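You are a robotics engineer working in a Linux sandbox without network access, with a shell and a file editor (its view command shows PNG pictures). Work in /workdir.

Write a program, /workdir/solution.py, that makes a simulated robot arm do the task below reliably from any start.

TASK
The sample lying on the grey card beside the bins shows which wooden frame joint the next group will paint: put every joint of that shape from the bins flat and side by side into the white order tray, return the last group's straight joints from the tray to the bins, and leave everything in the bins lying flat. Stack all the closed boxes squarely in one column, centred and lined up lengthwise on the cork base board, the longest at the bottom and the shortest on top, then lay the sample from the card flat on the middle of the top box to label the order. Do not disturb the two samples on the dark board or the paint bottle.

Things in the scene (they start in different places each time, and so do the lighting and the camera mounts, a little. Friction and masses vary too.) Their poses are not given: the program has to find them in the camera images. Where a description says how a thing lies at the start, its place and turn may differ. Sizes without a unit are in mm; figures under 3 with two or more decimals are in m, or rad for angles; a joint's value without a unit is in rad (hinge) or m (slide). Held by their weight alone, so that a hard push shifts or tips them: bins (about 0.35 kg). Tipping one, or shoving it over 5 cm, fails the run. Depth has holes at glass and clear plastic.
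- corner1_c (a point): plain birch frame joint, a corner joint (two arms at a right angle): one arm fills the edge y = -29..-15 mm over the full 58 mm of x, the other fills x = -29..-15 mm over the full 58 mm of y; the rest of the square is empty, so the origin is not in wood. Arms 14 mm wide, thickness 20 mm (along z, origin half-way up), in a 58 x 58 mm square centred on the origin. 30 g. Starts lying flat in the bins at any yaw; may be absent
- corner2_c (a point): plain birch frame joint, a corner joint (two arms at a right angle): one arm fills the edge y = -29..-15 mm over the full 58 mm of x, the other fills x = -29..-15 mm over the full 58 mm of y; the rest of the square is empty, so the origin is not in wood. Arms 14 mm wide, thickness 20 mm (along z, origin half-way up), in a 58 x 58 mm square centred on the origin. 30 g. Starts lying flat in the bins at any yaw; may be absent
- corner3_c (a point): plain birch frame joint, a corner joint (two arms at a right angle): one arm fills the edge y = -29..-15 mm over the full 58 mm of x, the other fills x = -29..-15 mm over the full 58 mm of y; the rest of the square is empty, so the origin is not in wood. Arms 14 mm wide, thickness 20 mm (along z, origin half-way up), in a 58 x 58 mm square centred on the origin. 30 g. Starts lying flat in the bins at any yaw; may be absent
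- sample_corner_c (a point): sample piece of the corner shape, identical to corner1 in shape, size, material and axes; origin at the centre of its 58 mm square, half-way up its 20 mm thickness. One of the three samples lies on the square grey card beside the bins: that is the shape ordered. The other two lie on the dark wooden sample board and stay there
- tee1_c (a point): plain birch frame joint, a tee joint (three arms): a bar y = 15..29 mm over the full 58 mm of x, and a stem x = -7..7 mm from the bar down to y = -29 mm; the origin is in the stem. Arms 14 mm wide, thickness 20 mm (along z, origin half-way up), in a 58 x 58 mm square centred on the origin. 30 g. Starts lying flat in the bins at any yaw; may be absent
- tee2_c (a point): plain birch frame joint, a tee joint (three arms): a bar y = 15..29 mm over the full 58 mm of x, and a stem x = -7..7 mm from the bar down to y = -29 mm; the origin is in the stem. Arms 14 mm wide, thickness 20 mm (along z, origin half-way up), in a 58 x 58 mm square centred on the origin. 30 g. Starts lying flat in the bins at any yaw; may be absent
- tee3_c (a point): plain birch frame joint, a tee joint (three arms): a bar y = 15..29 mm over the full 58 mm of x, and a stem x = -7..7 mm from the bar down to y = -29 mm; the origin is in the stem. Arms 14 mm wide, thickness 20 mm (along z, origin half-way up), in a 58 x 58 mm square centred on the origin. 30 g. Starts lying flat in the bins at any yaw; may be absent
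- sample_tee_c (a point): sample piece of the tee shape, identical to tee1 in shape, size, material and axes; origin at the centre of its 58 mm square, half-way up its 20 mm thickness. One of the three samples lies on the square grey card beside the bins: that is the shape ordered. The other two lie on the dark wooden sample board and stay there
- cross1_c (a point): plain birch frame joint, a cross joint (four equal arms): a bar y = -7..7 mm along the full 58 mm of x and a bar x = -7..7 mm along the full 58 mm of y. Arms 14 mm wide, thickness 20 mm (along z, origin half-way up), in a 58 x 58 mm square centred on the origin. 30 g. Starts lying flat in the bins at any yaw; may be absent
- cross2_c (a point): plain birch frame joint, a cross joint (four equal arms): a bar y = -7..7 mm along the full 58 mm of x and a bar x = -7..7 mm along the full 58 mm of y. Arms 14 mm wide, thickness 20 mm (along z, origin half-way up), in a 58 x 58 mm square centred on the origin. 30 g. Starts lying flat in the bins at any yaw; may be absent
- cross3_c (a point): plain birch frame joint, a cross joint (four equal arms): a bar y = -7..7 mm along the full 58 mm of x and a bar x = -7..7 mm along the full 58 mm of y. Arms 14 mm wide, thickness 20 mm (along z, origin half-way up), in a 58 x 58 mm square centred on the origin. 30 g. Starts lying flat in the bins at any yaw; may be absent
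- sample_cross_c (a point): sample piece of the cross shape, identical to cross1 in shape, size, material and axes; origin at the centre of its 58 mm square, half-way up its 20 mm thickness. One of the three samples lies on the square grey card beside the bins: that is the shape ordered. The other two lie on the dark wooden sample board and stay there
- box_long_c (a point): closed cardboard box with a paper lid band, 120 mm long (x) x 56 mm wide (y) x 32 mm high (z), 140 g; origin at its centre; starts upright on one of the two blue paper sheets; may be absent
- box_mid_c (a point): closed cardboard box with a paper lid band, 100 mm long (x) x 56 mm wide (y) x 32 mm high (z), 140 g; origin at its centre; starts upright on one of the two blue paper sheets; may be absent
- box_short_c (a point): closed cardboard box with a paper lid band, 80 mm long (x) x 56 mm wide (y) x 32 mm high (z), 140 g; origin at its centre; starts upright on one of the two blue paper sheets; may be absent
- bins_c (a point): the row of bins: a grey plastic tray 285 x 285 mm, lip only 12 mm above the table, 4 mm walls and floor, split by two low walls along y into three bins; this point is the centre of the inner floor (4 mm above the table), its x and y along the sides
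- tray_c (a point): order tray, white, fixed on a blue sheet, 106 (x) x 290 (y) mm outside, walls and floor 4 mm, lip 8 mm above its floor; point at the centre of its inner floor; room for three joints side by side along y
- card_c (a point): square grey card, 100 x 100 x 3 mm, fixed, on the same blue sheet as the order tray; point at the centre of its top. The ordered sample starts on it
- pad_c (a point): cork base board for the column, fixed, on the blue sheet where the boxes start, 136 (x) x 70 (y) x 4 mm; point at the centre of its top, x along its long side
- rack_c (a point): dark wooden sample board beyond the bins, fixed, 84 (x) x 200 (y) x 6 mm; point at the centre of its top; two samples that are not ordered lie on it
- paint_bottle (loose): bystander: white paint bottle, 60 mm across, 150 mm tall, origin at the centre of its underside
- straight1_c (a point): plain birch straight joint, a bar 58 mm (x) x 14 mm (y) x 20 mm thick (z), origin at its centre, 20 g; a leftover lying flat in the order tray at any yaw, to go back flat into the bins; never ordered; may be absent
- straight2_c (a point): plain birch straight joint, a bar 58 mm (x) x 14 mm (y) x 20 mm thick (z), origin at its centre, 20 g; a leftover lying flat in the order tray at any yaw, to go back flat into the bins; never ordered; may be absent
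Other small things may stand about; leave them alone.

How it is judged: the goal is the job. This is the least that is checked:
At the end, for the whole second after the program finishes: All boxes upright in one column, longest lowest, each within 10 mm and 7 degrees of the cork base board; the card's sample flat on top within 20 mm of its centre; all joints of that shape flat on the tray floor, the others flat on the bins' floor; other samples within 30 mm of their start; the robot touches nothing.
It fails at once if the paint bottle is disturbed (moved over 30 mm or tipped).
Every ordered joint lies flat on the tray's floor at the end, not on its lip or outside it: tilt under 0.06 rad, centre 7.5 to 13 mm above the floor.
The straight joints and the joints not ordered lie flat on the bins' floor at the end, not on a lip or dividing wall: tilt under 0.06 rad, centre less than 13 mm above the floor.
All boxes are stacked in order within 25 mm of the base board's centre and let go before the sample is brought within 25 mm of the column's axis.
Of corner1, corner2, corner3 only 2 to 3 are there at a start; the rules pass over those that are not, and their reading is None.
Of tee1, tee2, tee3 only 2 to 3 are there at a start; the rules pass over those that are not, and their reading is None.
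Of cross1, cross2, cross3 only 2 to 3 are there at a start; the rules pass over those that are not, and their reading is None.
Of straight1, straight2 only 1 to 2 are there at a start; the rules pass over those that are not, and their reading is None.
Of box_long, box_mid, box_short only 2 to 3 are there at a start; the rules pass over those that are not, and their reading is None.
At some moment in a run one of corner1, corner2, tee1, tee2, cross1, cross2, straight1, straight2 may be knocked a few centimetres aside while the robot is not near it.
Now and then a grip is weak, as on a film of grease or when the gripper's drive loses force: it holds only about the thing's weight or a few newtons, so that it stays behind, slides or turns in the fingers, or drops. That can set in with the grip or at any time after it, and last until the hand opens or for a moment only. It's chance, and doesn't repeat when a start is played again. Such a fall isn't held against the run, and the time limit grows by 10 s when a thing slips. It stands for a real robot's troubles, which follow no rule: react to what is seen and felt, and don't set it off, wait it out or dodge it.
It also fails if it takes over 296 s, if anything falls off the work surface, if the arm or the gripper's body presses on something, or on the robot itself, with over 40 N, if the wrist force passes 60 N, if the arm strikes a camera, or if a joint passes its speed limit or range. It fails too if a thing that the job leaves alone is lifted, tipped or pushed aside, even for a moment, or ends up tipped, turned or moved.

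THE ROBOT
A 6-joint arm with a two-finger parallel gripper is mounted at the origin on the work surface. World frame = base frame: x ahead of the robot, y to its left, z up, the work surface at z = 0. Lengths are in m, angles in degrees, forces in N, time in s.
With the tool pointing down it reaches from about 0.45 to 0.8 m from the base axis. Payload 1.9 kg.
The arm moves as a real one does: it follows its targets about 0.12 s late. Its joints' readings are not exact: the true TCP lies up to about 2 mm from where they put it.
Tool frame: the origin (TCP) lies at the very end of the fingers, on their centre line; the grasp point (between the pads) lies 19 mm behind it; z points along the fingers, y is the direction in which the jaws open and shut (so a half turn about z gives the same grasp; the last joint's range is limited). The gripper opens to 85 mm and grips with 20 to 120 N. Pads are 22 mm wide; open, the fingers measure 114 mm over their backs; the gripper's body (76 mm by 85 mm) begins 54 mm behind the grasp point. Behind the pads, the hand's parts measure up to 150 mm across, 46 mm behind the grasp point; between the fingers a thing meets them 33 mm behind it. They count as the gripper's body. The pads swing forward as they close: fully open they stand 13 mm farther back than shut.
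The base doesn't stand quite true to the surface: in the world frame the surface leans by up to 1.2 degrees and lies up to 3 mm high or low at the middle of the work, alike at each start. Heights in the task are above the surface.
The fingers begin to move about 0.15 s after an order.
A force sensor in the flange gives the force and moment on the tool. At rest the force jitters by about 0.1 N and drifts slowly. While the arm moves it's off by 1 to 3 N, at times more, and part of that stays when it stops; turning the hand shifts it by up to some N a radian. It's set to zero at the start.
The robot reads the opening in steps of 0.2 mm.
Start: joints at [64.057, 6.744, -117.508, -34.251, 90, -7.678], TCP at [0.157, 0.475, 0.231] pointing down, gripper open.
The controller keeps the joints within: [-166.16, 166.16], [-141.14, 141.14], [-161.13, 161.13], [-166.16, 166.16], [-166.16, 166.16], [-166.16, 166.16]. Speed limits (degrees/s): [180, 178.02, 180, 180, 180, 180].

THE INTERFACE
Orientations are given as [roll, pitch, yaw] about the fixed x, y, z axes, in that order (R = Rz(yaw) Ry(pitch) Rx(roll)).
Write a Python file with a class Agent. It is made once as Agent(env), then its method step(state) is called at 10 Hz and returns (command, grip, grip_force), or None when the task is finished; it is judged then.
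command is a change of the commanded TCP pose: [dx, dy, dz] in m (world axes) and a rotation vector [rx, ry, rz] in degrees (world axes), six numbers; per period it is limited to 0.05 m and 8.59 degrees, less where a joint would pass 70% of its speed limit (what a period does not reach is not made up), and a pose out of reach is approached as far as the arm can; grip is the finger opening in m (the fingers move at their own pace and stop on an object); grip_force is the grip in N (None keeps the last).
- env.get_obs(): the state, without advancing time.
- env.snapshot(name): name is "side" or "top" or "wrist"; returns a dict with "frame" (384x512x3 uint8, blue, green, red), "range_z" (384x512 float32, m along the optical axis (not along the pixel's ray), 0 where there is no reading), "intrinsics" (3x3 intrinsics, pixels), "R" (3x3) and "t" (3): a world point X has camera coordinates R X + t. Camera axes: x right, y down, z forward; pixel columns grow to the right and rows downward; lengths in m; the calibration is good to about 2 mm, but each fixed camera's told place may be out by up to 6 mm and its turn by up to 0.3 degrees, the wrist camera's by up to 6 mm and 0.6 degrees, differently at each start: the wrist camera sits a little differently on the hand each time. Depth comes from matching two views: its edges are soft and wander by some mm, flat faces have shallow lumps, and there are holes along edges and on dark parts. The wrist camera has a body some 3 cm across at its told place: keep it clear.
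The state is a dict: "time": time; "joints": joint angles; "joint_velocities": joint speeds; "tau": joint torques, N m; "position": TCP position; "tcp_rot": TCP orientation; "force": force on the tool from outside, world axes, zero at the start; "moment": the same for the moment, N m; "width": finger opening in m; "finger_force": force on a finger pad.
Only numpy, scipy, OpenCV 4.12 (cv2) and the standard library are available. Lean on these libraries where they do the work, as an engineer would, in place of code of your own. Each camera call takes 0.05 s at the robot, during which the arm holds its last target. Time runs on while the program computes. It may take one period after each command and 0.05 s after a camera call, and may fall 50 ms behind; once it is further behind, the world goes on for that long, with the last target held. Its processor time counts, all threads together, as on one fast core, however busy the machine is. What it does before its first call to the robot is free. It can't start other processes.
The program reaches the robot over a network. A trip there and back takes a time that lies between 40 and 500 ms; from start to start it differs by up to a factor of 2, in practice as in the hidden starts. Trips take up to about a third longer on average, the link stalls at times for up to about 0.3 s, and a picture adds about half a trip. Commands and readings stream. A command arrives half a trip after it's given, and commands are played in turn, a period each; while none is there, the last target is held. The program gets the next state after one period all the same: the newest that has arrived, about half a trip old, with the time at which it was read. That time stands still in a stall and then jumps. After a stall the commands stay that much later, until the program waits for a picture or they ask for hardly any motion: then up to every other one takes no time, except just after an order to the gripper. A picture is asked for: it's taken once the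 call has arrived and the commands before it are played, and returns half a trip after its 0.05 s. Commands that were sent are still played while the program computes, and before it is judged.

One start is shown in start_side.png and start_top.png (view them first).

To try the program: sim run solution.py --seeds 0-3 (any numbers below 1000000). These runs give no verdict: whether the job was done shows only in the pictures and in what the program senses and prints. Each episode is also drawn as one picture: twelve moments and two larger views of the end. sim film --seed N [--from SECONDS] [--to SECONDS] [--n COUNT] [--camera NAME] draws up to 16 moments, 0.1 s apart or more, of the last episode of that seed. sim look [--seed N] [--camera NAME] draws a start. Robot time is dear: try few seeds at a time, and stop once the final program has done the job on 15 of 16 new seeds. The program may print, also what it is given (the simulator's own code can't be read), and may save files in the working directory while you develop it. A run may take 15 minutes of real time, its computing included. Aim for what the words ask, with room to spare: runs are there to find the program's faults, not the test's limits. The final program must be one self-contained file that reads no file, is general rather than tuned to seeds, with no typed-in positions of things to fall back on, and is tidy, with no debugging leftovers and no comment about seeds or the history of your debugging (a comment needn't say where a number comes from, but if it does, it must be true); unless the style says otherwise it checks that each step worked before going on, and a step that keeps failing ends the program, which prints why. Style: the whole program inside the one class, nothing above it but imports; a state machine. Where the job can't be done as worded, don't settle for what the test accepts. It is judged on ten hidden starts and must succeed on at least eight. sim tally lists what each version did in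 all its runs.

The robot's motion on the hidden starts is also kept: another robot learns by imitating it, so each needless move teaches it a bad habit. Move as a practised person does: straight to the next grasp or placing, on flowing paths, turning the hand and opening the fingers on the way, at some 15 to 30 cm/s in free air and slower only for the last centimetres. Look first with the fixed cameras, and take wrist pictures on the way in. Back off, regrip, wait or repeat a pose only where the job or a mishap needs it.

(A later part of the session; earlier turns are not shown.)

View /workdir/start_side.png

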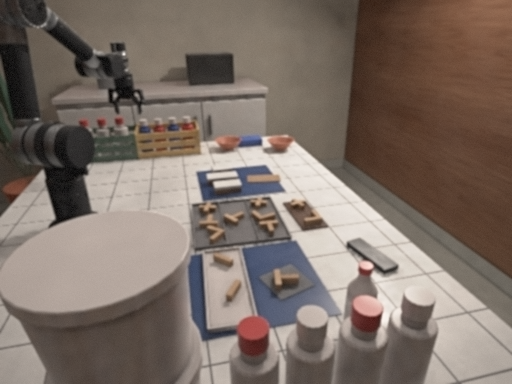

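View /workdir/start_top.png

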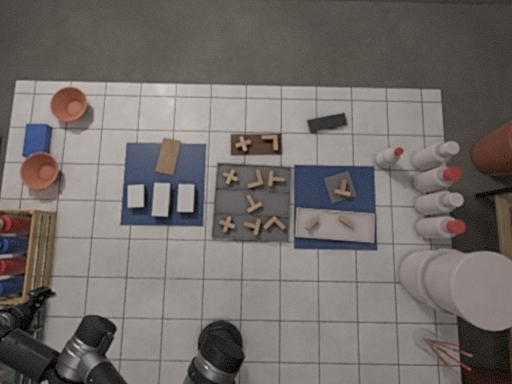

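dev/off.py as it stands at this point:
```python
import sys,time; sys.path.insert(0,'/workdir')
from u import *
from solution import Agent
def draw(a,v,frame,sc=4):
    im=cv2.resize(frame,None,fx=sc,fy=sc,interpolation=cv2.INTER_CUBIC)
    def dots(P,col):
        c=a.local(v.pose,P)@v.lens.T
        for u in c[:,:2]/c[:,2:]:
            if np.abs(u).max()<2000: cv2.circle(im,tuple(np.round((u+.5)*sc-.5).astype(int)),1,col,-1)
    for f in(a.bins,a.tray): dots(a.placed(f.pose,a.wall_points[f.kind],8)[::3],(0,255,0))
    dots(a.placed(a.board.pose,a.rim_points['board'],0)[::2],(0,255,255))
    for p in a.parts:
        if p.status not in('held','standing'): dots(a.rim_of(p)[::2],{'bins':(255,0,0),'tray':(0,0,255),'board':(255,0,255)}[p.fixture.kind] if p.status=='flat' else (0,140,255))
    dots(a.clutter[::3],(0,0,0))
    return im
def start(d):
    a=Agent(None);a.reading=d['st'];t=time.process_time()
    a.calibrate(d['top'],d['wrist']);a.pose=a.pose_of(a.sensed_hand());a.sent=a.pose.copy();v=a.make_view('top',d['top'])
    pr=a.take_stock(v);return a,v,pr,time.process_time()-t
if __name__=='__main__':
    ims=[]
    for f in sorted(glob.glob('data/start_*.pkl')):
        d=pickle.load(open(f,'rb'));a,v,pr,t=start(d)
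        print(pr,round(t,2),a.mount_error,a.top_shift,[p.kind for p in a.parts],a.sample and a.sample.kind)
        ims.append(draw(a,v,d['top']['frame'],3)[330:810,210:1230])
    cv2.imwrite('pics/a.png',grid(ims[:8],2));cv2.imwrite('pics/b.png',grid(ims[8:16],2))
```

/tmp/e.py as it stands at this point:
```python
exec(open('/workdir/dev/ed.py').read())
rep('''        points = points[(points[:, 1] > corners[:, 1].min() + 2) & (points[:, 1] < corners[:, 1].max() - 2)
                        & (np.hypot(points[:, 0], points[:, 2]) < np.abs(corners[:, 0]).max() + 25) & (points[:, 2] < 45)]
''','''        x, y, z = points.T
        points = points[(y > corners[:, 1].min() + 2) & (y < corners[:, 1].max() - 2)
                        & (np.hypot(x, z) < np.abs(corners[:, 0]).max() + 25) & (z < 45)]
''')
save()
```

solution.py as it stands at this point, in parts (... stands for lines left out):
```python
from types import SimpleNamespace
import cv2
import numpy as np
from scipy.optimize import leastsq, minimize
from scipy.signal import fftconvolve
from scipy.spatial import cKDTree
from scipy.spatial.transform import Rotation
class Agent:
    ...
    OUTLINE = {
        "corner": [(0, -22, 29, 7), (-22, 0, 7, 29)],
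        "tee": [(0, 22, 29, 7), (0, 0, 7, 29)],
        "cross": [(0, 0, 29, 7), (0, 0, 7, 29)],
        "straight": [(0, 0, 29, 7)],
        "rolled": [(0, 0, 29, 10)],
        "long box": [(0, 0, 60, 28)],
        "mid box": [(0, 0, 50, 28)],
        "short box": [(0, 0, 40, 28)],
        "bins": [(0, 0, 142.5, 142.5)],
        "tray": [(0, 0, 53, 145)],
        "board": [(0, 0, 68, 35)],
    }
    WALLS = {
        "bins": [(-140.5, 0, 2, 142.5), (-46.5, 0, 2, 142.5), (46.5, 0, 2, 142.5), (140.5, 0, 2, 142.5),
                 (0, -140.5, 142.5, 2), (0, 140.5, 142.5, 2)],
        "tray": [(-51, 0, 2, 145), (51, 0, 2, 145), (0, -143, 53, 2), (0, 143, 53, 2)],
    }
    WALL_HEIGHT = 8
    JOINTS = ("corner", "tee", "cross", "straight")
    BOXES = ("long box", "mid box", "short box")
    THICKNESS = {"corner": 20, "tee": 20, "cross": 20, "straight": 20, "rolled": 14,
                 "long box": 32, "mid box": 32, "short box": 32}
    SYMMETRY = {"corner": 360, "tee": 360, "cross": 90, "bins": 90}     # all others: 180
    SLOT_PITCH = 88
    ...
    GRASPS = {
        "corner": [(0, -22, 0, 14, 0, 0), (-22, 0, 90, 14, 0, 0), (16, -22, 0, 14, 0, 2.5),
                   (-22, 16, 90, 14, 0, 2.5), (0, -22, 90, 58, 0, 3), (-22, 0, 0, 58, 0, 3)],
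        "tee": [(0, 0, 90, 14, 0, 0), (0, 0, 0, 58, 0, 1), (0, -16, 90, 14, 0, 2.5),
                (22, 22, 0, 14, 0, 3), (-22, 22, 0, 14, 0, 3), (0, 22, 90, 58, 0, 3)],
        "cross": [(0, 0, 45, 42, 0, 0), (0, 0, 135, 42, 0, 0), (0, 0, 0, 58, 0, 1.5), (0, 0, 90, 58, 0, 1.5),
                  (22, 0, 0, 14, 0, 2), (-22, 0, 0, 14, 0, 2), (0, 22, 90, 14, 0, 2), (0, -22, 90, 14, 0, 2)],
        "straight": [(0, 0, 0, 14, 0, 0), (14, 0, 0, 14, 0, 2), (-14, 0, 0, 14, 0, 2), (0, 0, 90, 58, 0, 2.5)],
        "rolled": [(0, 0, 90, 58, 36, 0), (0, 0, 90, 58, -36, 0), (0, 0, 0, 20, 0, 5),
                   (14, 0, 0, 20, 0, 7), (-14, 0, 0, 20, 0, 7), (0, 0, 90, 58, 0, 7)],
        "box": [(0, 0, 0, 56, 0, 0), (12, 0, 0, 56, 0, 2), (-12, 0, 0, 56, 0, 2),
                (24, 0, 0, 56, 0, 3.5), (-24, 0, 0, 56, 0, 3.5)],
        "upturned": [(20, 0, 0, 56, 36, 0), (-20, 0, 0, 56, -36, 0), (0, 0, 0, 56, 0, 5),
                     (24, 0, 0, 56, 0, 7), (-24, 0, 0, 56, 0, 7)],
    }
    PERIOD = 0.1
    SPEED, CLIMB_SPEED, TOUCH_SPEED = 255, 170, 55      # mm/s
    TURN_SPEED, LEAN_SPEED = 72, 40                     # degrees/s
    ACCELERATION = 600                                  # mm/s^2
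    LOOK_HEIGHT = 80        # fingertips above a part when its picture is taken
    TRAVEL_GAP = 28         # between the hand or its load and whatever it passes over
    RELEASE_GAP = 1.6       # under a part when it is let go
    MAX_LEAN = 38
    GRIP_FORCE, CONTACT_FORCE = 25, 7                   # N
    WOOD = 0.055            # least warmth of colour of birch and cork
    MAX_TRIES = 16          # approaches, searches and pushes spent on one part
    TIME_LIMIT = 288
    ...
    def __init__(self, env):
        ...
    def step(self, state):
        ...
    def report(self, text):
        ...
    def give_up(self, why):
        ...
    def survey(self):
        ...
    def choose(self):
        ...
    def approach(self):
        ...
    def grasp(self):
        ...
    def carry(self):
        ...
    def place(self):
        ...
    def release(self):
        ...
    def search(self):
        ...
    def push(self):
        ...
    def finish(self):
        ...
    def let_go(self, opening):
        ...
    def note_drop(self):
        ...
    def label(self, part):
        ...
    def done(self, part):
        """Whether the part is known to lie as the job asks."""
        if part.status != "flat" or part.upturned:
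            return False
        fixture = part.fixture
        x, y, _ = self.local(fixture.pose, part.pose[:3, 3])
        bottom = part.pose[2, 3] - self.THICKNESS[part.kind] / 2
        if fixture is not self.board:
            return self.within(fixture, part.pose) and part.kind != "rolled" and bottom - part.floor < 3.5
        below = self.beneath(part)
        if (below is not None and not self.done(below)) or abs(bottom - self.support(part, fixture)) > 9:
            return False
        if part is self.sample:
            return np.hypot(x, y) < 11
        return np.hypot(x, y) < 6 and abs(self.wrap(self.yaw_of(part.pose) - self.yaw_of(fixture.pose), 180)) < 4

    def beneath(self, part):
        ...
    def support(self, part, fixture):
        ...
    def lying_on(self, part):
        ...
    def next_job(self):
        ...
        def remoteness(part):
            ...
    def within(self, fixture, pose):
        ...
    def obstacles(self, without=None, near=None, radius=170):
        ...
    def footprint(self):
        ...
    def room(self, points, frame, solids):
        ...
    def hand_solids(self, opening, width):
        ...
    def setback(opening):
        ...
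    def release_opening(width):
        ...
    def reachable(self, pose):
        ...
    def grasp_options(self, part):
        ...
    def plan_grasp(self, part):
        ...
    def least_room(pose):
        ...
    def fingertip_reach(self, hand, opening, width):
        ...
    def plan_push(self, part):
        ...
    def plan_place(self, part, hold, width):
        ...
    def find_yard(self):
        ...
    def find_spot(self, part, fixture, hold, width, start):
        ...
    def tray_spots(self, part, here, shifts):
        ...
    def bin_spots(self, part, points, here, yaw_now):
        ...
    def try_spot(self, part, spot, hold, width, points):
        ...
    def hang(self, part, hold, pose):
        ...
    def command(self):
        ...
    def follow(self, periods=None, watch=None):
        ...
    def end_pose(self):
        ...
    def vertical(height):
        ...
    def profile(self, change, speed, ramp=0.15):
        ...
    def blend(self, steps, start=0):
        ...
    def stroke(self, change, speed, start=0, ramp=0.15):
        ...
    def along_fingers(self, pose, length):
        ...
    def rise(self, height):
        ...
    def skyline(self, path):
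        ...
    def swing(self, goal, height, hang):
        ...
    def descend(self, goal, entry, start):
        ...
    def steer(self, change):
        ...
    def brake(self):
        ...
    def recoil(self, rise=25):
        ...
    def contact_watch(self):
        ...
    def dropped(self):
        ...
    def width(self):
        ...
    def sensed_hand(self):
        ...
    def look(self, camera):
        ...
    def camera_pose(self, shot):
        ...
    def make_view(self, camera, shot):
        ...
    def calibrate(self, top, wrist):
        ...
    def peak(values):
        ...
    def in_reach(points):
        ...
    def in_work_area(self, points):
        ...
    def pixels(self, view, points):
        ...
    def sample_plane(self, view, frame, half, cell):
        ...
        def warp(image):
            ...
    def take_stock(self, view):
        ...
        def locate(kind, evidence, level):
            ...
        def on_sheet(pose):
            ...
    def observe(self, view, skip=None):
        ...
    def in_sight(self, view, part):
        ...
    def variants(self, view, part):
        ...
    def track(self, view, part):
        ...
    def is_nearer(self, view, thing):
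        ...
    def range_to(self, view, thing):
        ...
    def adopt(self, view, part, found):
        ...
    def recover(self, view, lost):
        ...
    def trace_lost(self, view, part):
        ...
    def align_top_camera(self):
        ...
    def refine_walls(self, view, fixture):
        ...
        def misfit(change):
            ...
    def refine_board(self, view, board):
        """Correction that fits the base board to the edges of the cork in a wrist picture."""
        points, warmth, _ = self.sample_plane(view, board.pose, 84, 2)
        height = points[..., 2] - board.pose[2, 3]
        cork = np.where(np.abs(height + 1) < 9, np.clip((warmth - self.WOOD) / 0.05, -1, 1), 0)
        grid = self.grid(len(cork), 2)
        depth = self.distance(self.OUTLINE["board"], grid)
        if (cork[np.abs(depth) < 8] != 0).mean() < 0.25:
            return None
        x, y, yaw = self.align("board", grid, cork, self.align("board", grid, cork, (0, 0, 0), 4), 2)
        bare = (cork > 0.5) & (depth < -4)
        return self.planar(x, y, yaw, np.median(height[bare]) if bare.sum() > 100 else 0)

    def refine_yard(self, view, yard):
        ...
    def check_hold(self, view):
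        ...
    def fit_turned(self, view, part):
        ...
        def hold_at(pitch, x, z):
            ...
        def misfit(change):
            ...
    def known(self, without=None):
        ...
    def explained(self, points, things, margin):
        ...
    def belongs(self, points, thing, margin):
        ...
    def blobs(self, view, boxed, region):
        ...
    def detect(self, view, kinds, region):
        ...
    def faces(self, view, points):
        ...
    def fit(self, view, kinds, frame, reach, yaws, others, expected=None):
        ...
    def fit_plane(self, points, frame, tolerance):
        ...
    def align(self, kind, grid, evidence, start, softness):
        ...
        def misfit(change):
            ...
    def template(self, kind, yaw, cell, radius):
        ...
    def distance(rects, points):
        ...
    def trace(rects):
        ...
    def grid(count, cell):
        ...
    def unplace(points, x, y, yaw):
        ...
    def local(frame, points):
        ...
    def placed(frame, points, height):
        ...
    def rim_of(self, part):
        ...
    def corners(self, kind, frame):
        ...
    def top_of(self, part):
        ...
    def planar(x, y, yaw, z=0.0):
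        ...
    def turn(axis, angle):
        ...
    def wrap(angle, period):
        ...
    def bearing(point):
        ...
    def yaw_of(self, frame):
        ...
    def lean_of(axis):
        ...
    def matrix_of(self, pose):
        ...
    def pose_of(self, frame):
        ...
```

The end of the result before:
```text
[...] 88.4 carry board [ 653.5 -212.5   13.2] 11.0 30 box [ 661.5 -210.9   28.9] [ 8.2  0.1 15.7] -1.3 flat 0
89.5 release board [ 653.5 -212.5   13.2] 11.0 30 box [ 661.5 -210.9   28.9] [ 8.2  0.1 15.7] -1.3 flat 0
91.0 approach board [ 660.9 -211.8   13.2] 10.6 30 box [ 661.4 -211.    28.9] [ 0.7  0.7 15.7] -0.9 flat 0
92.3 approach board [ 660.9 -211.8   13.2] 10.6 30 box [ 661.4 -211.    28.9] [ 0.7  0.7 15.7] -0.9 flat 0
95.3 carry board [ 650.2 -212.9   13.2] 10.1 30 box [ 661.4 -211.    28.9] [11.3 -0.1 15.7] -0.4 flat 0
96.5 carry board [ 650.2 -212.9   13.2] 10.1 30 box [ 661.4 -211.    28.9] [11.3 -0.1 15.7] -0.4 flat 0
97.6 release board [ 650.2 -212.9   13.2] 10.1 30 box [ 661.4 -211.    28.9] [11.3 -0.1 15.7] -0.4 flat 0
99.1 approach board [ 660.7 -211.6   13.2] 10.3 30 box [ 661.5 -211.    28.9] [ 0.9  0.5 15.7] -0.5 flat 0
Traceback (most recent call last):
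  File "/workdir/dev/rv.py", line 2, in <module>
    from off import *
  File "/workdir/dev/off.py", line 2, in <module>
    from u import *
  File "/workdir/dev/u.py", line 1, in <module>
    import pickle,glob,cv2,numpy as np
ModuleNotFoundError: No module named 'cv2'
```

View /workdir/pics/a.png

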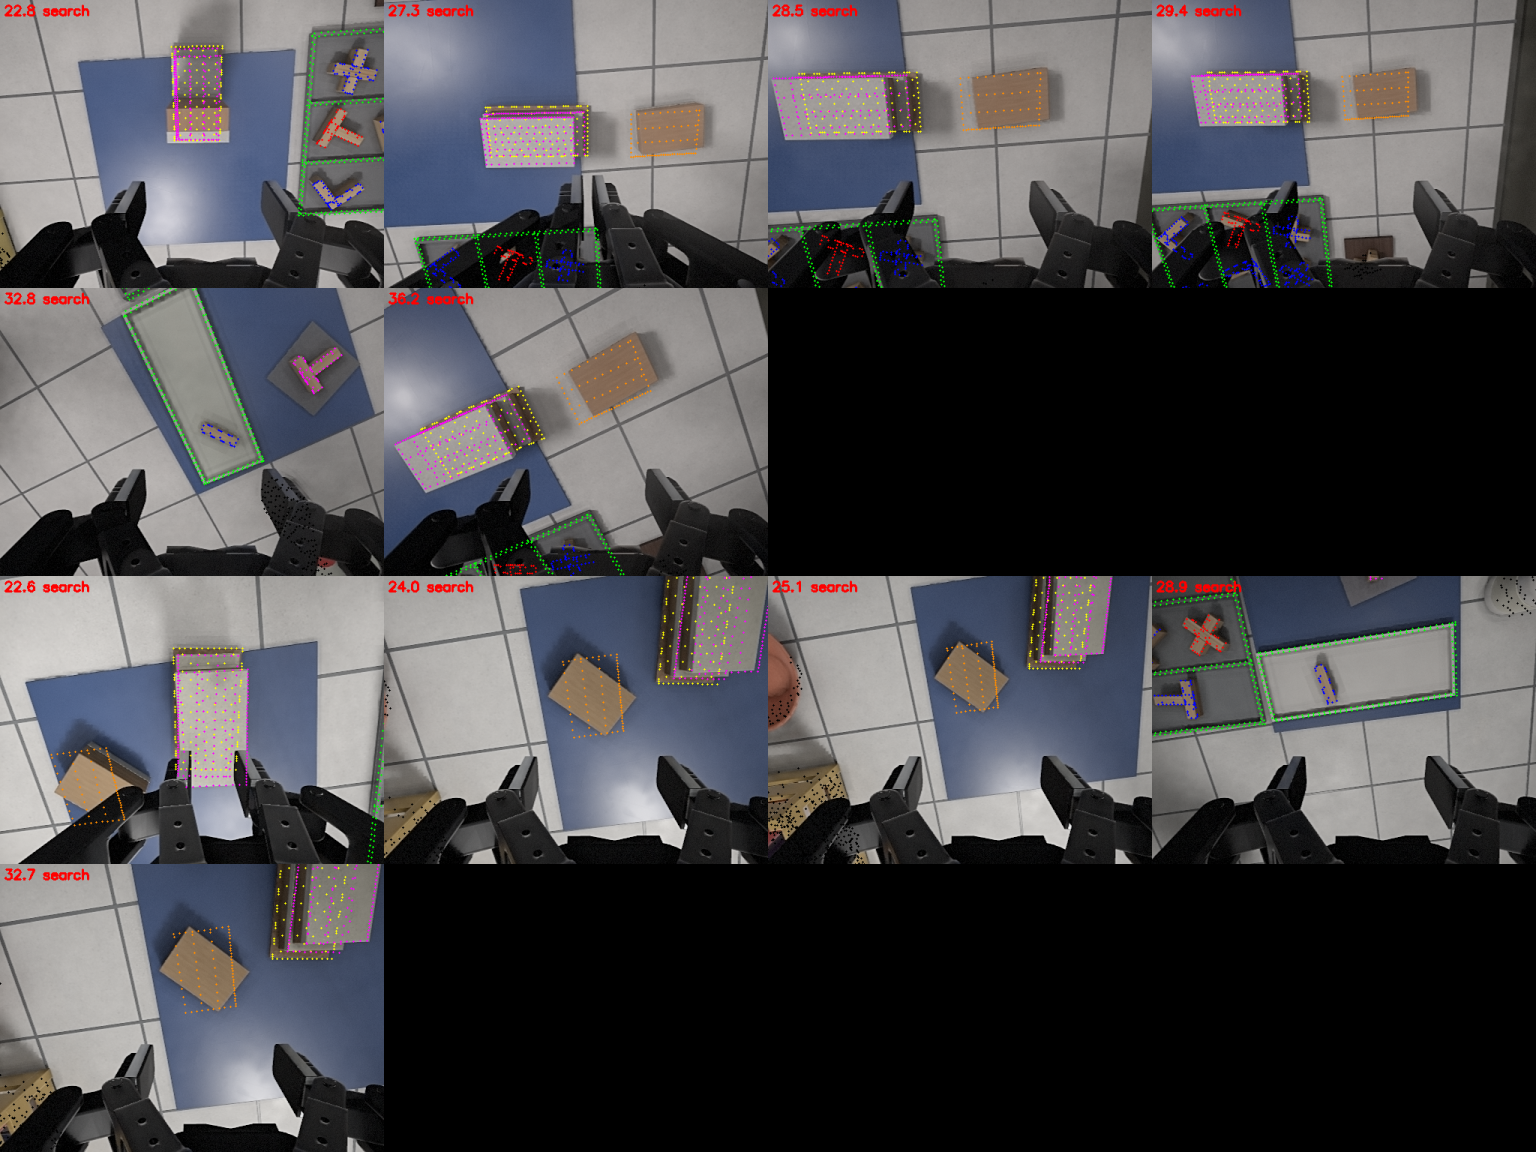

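```bash
cd /workdir && export OMP_NUM_THREADS=1 OPENBLAS_NUM_THREADS=1; python3 dev/rv.py data/run_1799223443724.pkl 24 50
```

View /workdir/pics/a.png

```text
cpu [0.17 0.16 0.14 0.11 0.1  0.09 0.09 0.08 0.08 0.07]
```

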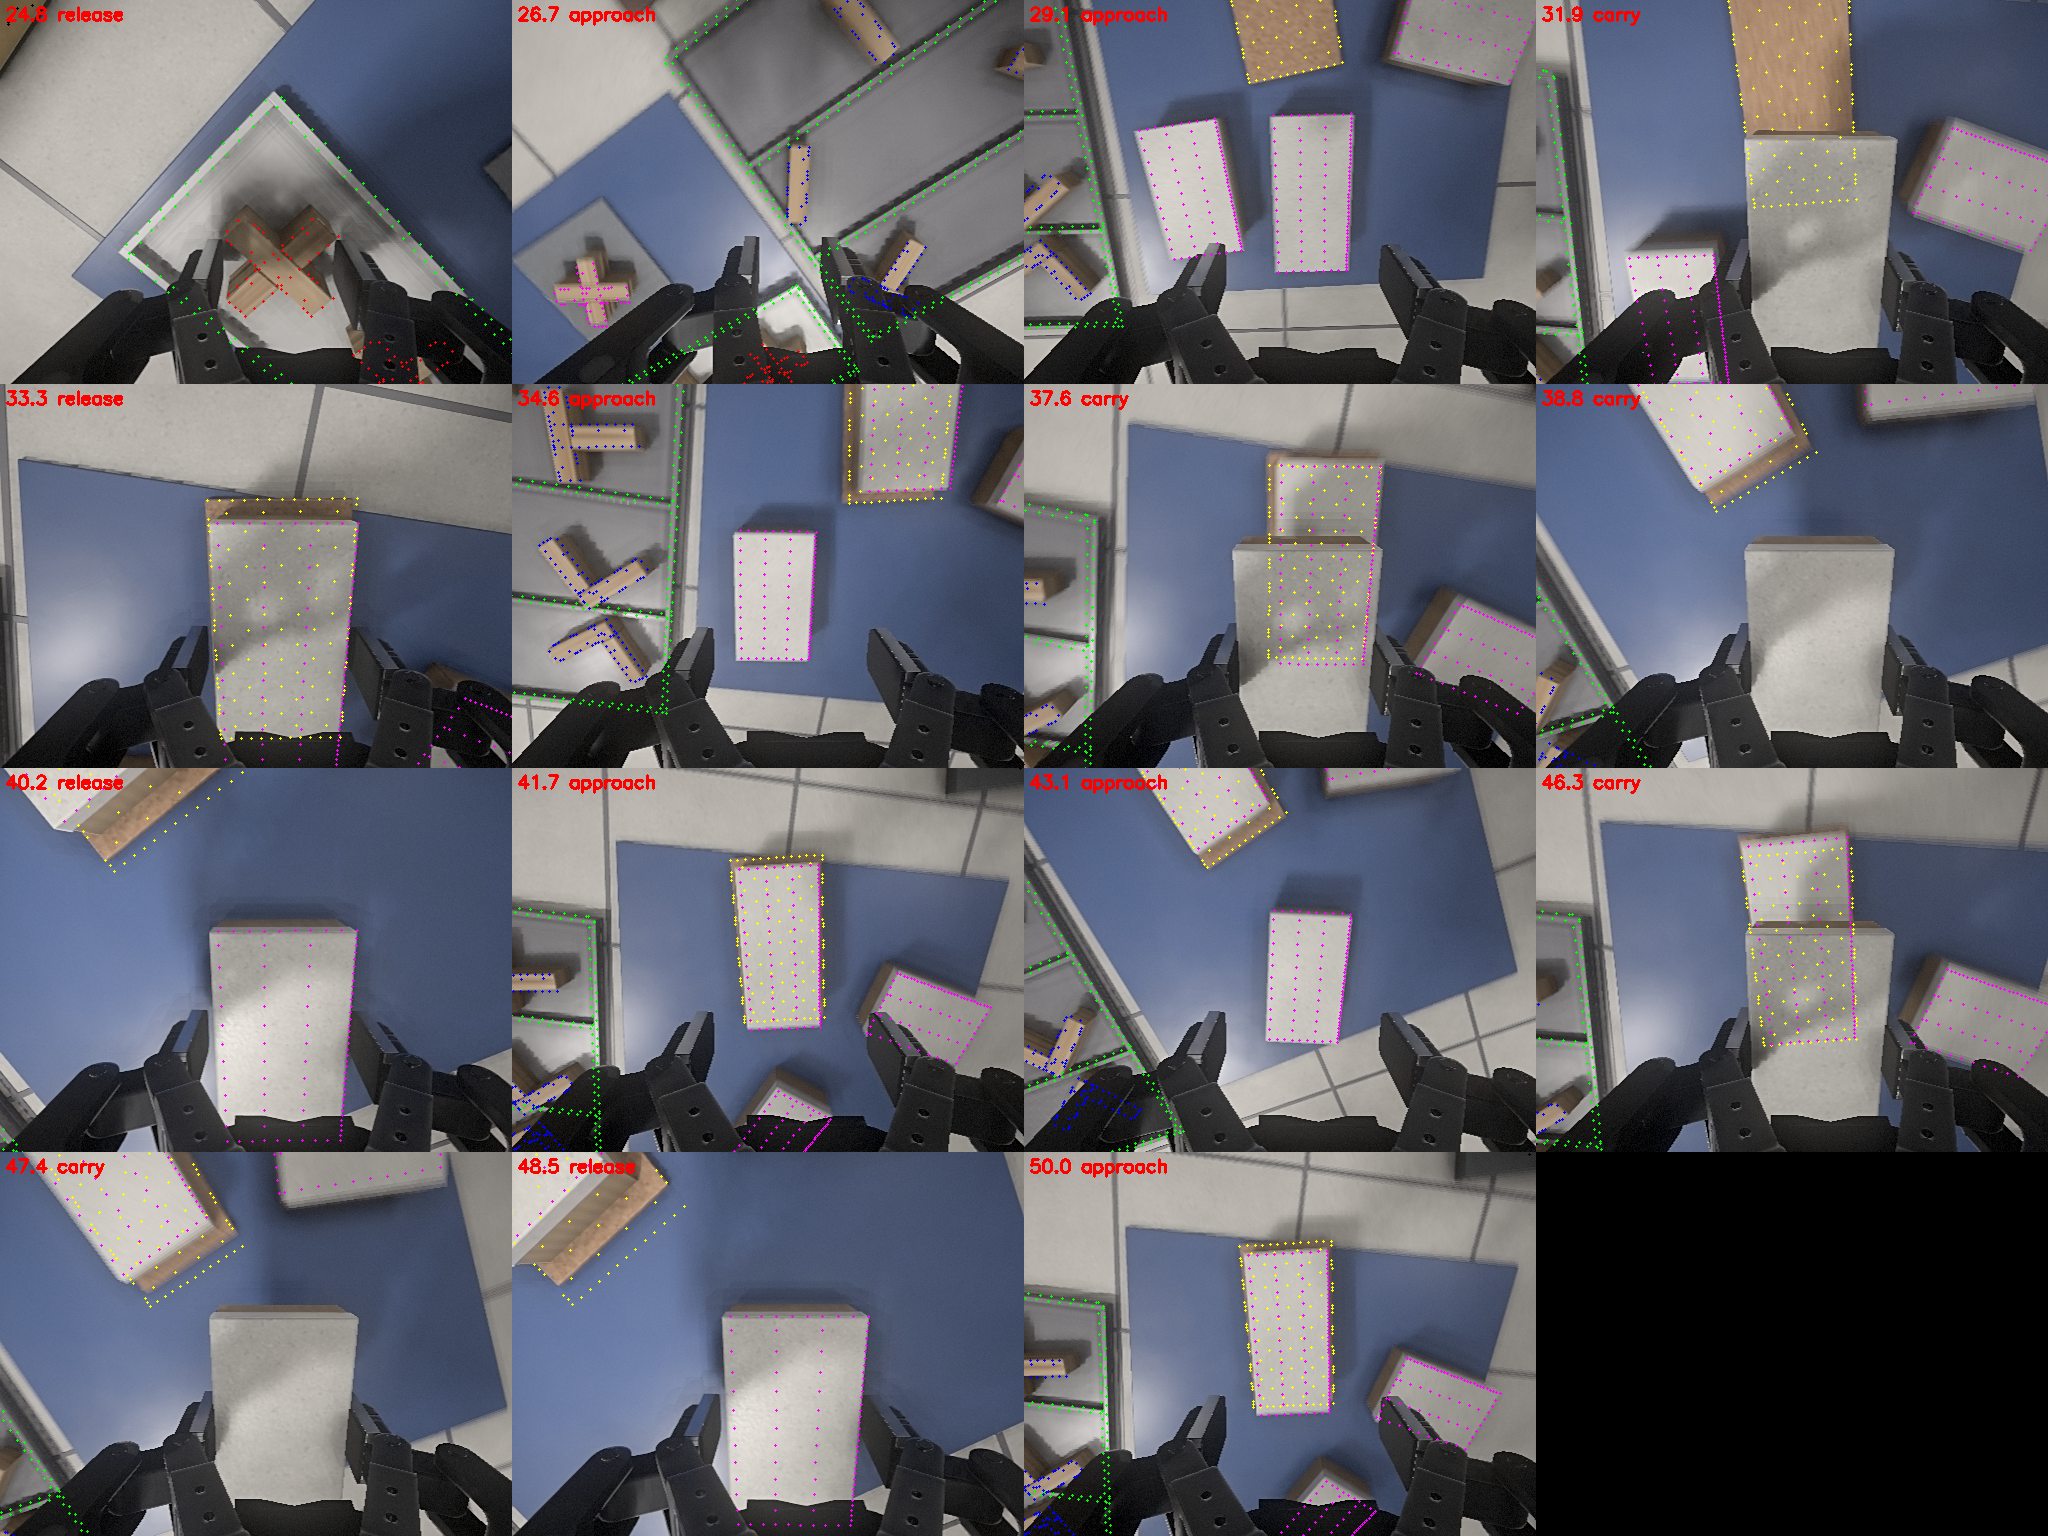

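```bash
cd /workdir && export OMP_NUM_THREADS=1 OPENBLAS_NUM_THREADS=1; cat > /tmp/e.py <<'EOF'
exec(open('/workdir/dev/ed.py').read())
rep('''        points, warmth, _ = self.sample_plane(view, board.pose, 84, 2)
        height = points[..., 2] - board.pose[2, 3]
        cork = np.where(np.abs(height + 1) < 9, np.clip((warmth - self.WOOD) / 0.05, -1, 1), 0)
''','''        if board.range is not None and any(self.within(board, box.pose) for box in self.boxes if box.status != "held"):
            return None     # too little of it shows to improve on what is known
        points, warmth, _ = self.sample_plane(view, board.pose, 84, 2)
        height = points[..., 2] - board.pose[2, 3]
        hidden = cv2.dilate((height > 8).astype(np.uint8), np.ones((7, 7), np.uint8)) > 0
        cork = np.where((height > -10) & ~hidden, np.clip((warmth - self.WOOD) / 0.05, -1, 1), 0)
''')
rep('''        return np.hypot(x, y) < 6 and abs(self.wrap(self.yaw_of(part.pose) - self.yaw_of(fixture.pose), 180)) < 4
''','''        skew = abs(self.wrap(self.yaw_of(part.pose) - self.yaw_of(fixture.pose), 180))
        slack = 1 if part is self.job else 1.4      # a box once accepted is not moved again for a noisy reading
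        return np.hypot(x, y) < 5.2 * slack and skew < 3.5 * slack
''')
save()
EOF
python3 /tmp/e.py
cat > dev/brd.py <<'EOF'
from off import *
from types import SimpleNamespace as N
np.set_printoptions(precision=1,suppress=True,linewidth=200)
for f in sorted(glob.glob('data/run_*.pkl')):
    try: D=pickle.load(open(f,'rb'))
    except Exception as e: continue
    L=D['log'];pics=D['pics']
    a,v,pr,_=start(dict(top=pics[0],wrist=pics[1],st=L[0]['st']))
    if pr: print(f,pr);continue
    out=[];B=[];T=[]
    for p in pics[2:]:
        if p['name']!='wrist' or 'model' not in p: continue
        m=p['model'];p['range_z']=p['range_z'].astype('f4');v=a.make_view('wrist',p)
        for k,A in ((0,B),(1,T)):
            if m['fix'][k]['range'] is not None: A.append([*m['fix'][k]['pose'][:3,3],a.yaw_of(m['fix'][k]['pose'])])
        b=N(**m['fix'][2]);r=b.range;b.range=None
        if not out: ref=b.pose.copy()
        cov=any(a.within(b,q['pose']) for q in m['parts'] if 'box' in q['kind'] and q['status']!='held')
        b.pose=ref.copy() if not out else cur.copy()
        c=a.refine_board(v,b)
        if c is not None:
            n=b.pose@c
            if not out or not cov: cur=n
            out.append((cov,p['state'][0],round(a.range_to(v,b)),n))
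    if not out: print(f,'never');continue
    print(f[-12:-4],' '.join('%s%s%d(%.1f,%.1f,%.1f)'%('C' if c else 'B',s,r,*a.local(cur,n[:3,3])[:2],a.yaw_of(n)-a.yaw_of(cur)) for c,s,r,n in out[:9]),'| bins',np.ptp(B,axis=0) if B else '','tray',np.ptp(T,axis=0) if T else '')
EOF
python3 dev/brd.py
```

```text
19657438 Bc0(0.0,0.0,0.0) Cc43(-1.5,0.8,-0.3) | bins [4.7 2.1 3.4 0.2] tray [2.7 1.9 1.  0.1]
19691858 Ba121(0.1,2.1,0.6) Bc13(0.0,0.0,0.0) Cr0(0.7,-1.3,0.6) | bins [2.8 3.8 0.9 0.4] tray [2.1 2.2 0.5 0.2]
19953264 Bc0(0.0,0.0,0.0) | bins [1.9 2.1 0.6 0.6] tray [1.4 1.4 0.4 0.4]
19968889 Ba142(0.1,0.7,0.9) Bc7(0.0,0.0,0.0) Cr0(-2.4,-1.9,1.4) Ca75(-0.4,-1.2,0.5) Cc0(-2.2,-1.6,1.4) Cc0(-2.1,-1.7,1.4) Cr0(-2.5,-2.6,1.9) | bins [1.1 1.2 0.6 0.2] tray [0.4 2.5 0.5 0.4]
19975249 Ba117(-0.2,2.6,1.0) Bc0(0.0,0.0,0.0) | bins [7.  3.4 2.7 0.4] tray [2.7 0.7 0.8 0.2]
19996618 Ba100(-1.2,2.1,-0.5) Bc14(0.0,0.0,0.0) Cc0(-1.4,-0.8,0.0) Cr0(-2.0,-1.1,-0.8) | bins [2.4 2.1 1.9 0.2] tray [1.2 2.2 0.4 0.2]
20405630 Ba117(0.5,0.9,-1.1) Bc17(0.0,0.0,0.0) | bins [0. 0. 0. 0.] tray 
20438628 Ba106(-0.1,2.5,0.3) Bs5(1.2,-0.1,-0.1) Bs104(-0.0,2.5,0.5) Ba100(0.0,2.2,0.3) Bc2(0.0,0.0,0.0) | bins [0.2 0.3 0.3 0.1] tray 
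20537608 Ba131(-0.0,2.2,1.1) Bc0(0.0,0.0,0.0) Cs0(-2.7,-0.8,0.0) | bins [4.9 3.9 1.8 0.3] tray [5.1 3.  1.  0.5]
20562073 Ba54(1.2,0.2,0.2) Bc29(0.6,-0.1,0.0) Bs0(0.1,0.4,-0.4) Ba26(1.2,0.9,-0.3) Bc14(0.0,0.0,0.0) Cr0(0.7,0.4,0.2) | bins [3.2 2.  0.9 0.4] tray [1.6 1.7 1.3 0.6]
21229332 Ba117(0.5,0.8,-1.1) Bc17(0.0,0.0,0.0) | bins [0. 0. 0. 0.] tray 
21310648 Ba142(-0.7,1.6,1.1) Bc0(0.0,0.0,0.0) Cr0(-3.1,0.0,0.3) | bins [2.9 2.9 0.6 0.2] tray [2.5 1.1 0.3 0.5]
21320133 Bs0(0.0,0.0,0.0) | bins [1.6 2.1 1.3 0.8] tray [0. 0. 0. 0.]
21538082 Ba142(-0.7,1.6,1.1) Bc0(0.0,0.0,0.0) Ca0(-2.6,-0.8,1.0) Cs0(-2.1,-1.1,1.6) Cs0(-3.1,-0.4,0.5) Cs0(-2.0,-1.1,1.4) Cs0(-2.8,-0.9,0.7) | bins [2.9 2.8 0.7 0.2] tray [2.2 1.2 0.4 0.4]
21877603 Ba127(-1.2,2.5,-0.5) Bc0(0.0,0.0,0.0) Cs0(-1.6,-4.1,0.3) Cs56(-1.4,-3.6,0.2) Cs59(-1.8,-3.3,0.1) Cs53(-0.7,-3.0,0.2) | bins [1.5 5.6 1.1 0.9] tray [0. 0. 0. 0.]
21881095 Bs89(-1.2,0.6,0.1) Ba113(-1.8,0.7,0.4) Bc1(0.0,0.0,0.0) Ca95(-2.0,1.5,0.9) | bins  tray 
21970565 Ba107(-0.6,2.5,0.9) Bc2(-0.6,-0.1,0.7) Cs0(0.5,-0.4,0.1) Cs0(-0.6,1.7,0.1) Ca0(-0.2,1.2,0.1) Bc0(0.0,0.0,0.0) Cs87(2.5,1.5,1.0) Cs91(1.9,1.7,0.6) Cs90(2.0,1.7,0.8) | bins [6.6 0.9 3.1 0.1] tray [0. 0. 0. 0.]
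22354148 Ba127(-1.1,2.8,-0.3) Bs71(-0.4,1.2,-0.3) Ba98(-0.9,2.0,-0.3) Bc0(0.0,0.0,0.0) Cs0(-2.2,-5.0,2.6) Ca92(2.0,-2.5,-0.5) Cc74(1.0,-2.0,-0.3) Ca114(1.8,-0.6,-0.0) | bins [0.3 0.8 0.4 0.2] tray 
22522759 Ba106(-0.6,2.6,0.9) Bc2(-0.5,-0.1,0.8) Cs0(0.4,-0.3,0.2) Cs0(-0.6,1.8,0.1) Ca0(-0.2,1.2,0.1) Bc0(0.0,0.0,0.0) Cs107(1.7,2.0,0.7) Ca124(-1.7,0.3,1.2) Cs76(1.8,-1.1,1.3) | bins [0.2 0.  0.  0. ] tray 
22607126 Ba130(-0.1,2.2,-0.9) Bs0(0.5,-0.5,0.3) Ba12(0.5,0.7,0.0) Bc13(0.0,0.0,0.0) | bins [0. 0. 0. 0.] tray 
22611404 Bc2(0.0,0.0,0.0) | bins [0.1 0.1 0.  0. ] tray 
22643394 Ba89(-0.7,0.9,0.2) Bs0(-2.3,-0.4,0.1) Bs65(-0.2,0.9,-0.1) Ba63(-0.1,0.7,-0.1) Bc0(0.0,0.0,0.0) Cs0(-2.8,-2.2,0.8) | bins [1.9 1.5 0.9 0.4] tray 
23443724 Ba90(-0.0,-1.1,-0.1) Bc4(0.0,0.0,0.0) Ca0(-0.4,-0.2,1.3) Ca0(-0.4,-0.1,1.7) Ca0(-0.5,-0.2,1.6) Ca0(-0.4,-0.1,1.5) Ca0(-1.4,-0.7,1.7) Ca0(-0.4,0.0,1.7) Ca0(-0.4,-0.3,1.5) | bins [0.9 3.4 0.8 0.4] tray [0.7 2.7 0.2 0.4]
```

```bash
cd /workdir && export OMP_NUM_THREADS=1 OPENBLAS_NUM_THREADS=1; cat > dev/brd2.py <<'EOF'
from off import *
from types import SimpleNamespace as N
np.set_printoptions(precision=1,suppress=True,linewidth=200)
ims=[]
for f in sorted(glob.glob('data/run_*.pkl')):
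    try: D=pickle.load(open(f,'rb'))
    except Exception as e: continue
    L=D['log'];pics=D['pics']
    a,v,pr,_=start(dict(top=pics[0],wrist=pics[1],st=L[0]['st']))
    for p in pics[2:]:
        if p['name']!='wrist' or 'model' not in p: continue
        m=p['model']
        j=[q for q,k in zip(m['parts'],m['job']) if k]
        if p['state']=='carry' and j and 'box' in j[0]['kind']:
            p['range_z']=p['range_z'].astype('f4');v=a.make_view('wrist',p)
            a.bins,a.tray,a.board=[N(**f) for f in m['fix']];a.parts=[];a.clutter=np.zeros((0,3))
            im=draw(a,v,p['frame'],1);cv2.putText(im,f[-12:-4],(5,20),0,.6,(0,0,255),2);ims.append(cv2.resize(im,None,fx=.7,fy=.7));break
cv2.imwrite('pics/a.png',grid(ims[:25],5))
EOF
python3 dev/brd2.py
```

View /workdir/pics/a.png

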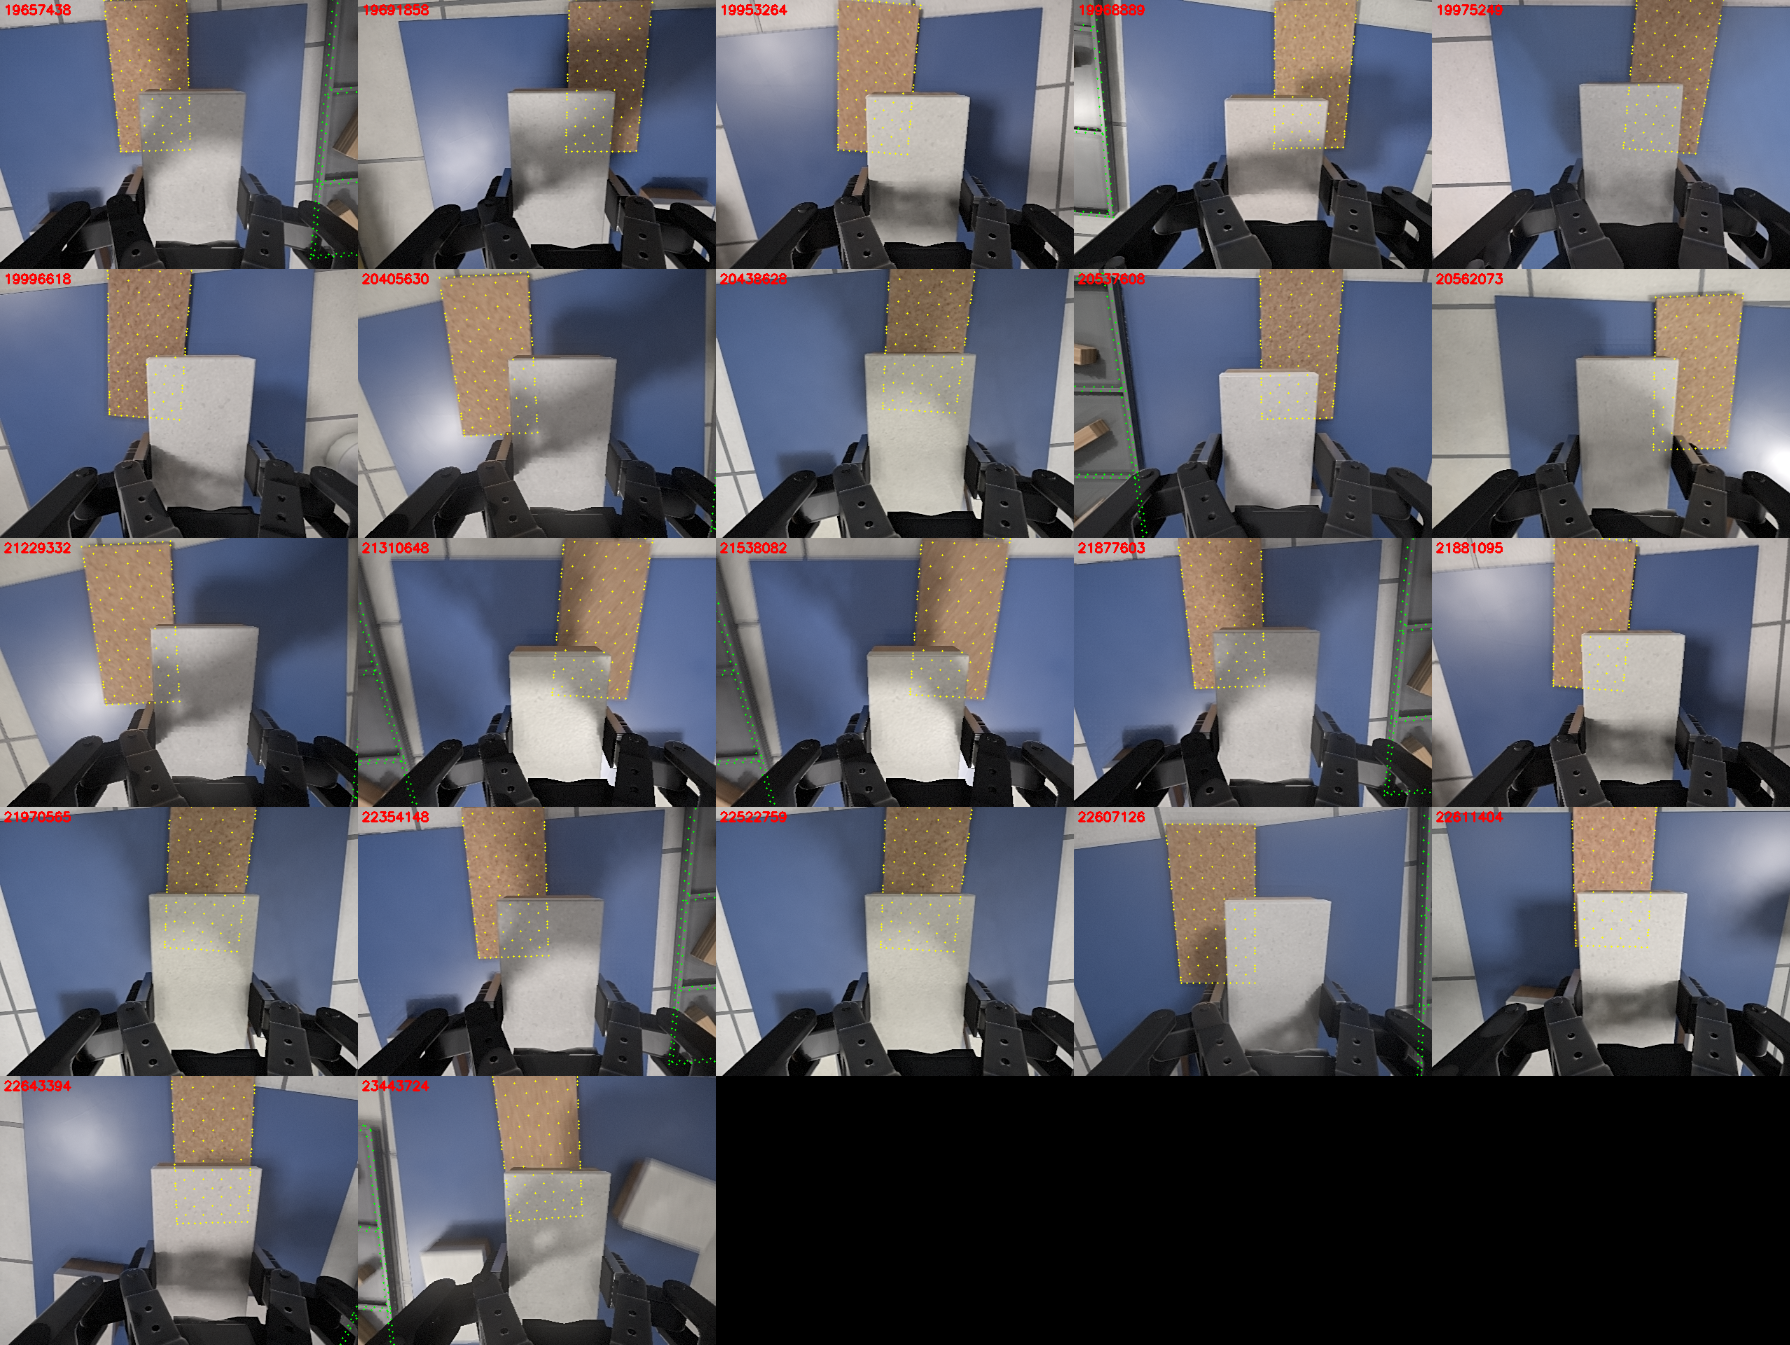

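```bash
cd /workdir && export OMP_NUM_THREADS=1 OPENBLAS_NUM_THREADS=1; sed -i 's/if (cork\[np.abs(depth) < 8\] != 0).mean() < 0.25:/if (cork[np.abs(depth) < 8] != 0).mean() < 0.15:/' solution.py; python3 dev/brd.py | cut -d'|' -f1 | sed 's/ C[a-z][0-9]*([^)]*)//g'
```

```text
19657438 Ba127(-0.7,2.7,-0.6) Bc1(0.0,0.0,0.0) 
19691858 Ba121(0.1,2.1,0.6) Bc13(0.0,0.0,0.0) 
19953264 Ba130(-0.8,0.9,0.2) Bc1(0.0,0.0,0.0) 
19968889 Ba142(0.1,0.7,0.9) Bc7(0.0,0.0,0.0) 
19975249 Ba117(-0.2,2.6,1.0) Bc0(0.0,0.0,0.0) 
19996618 Ba100(-1.2,2.1,-0.5) Bc14(0.0,0.0,0.0) 
20405630 Ba117(0.5,0.9,-1.1) Bc17(0.0,0.0,0.0) 
20438628 Ba106(-0.1,2.5,0.3) Bs5(1.2,-0.1,-0.1) Bs104(-0.0,2.5,0.5) Ba100(0.0,2.2,0.3) Bc2(0.0,0.0,0.0) 
20537608 Ba131(-0.0,2.2,1.1) Bc0(0.0,0.0,0.0) 
20562073 Ba54(1.2,0.2,0.2) Bc29(0.6,-0.1,0.0) Bs0(0.1,0.4,-0.4) Ba26(1.2,0.9,-0.3) Bc14(0.0,0.0,0.0) 
21229332 Ba117(0.5,0.8,-1.1) Bc17(0.0,0.0,0.0) 
21310648 Ba142(-0.7,1.6,1.1) Bc0(0.0,0.0,0.0) 
21320133 Bs0(0.0,0.0,0.0) 
21538082 Ba142(-0.7,1.6,1.1) Bc0(0.0,0.0,0.0) 
21877603 Ba127(-1.2,2.5,-0.5) Bc0(0.0,0.0,0.0) 
21881095 Ba130(-1.4,0.8,0.3) Bs89(-1.2,0.6,0.2) Ba113(-1.8,0.7,0.4) Bc1(0.0,0.0,0.0) 
21970565 Ba107(-0.6,2.5,0.9) Bc2(-0.6,-0.1,0.7) Bc0(0.0,0.0,0.0) 
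22354148 Ba127(-1.1,2.8,-0.3) Bs71(-0.4,1.2,-0.3) Ba98(-0.9,2.0,-0.3) Bc0(0.0,0.0,0.0) 
22522759 Ba106(-0.6,2.6,0.9) Bc2(-0.5,-0.1,0.8) Bc0(0.0,0.0,0.0) 
22607126 Ba130(-0.1,2.2,-0.9) Bs0(0.5,-0.5,0.3) Ba12(0.5,0.7,0.0) Bc13(0.0,0.0,0.0) 
22611404 Ba121(-0.2,1.7,-0.2) Bc1(0.0,0.0,0.0) 
22643394 Ba89(-0.7,0.9,0.2) Bs0(-2.3,-0.4,0.1) Bs65(-0.2,0.9,-0.1) Ba63(-0.1,0.7,-0.1) Bc0(0.0,0.0,0.0) 
23443724 Ba90(-0.0,-1.1,-0.1) Bc4(0.0,0.0,0.0)
```

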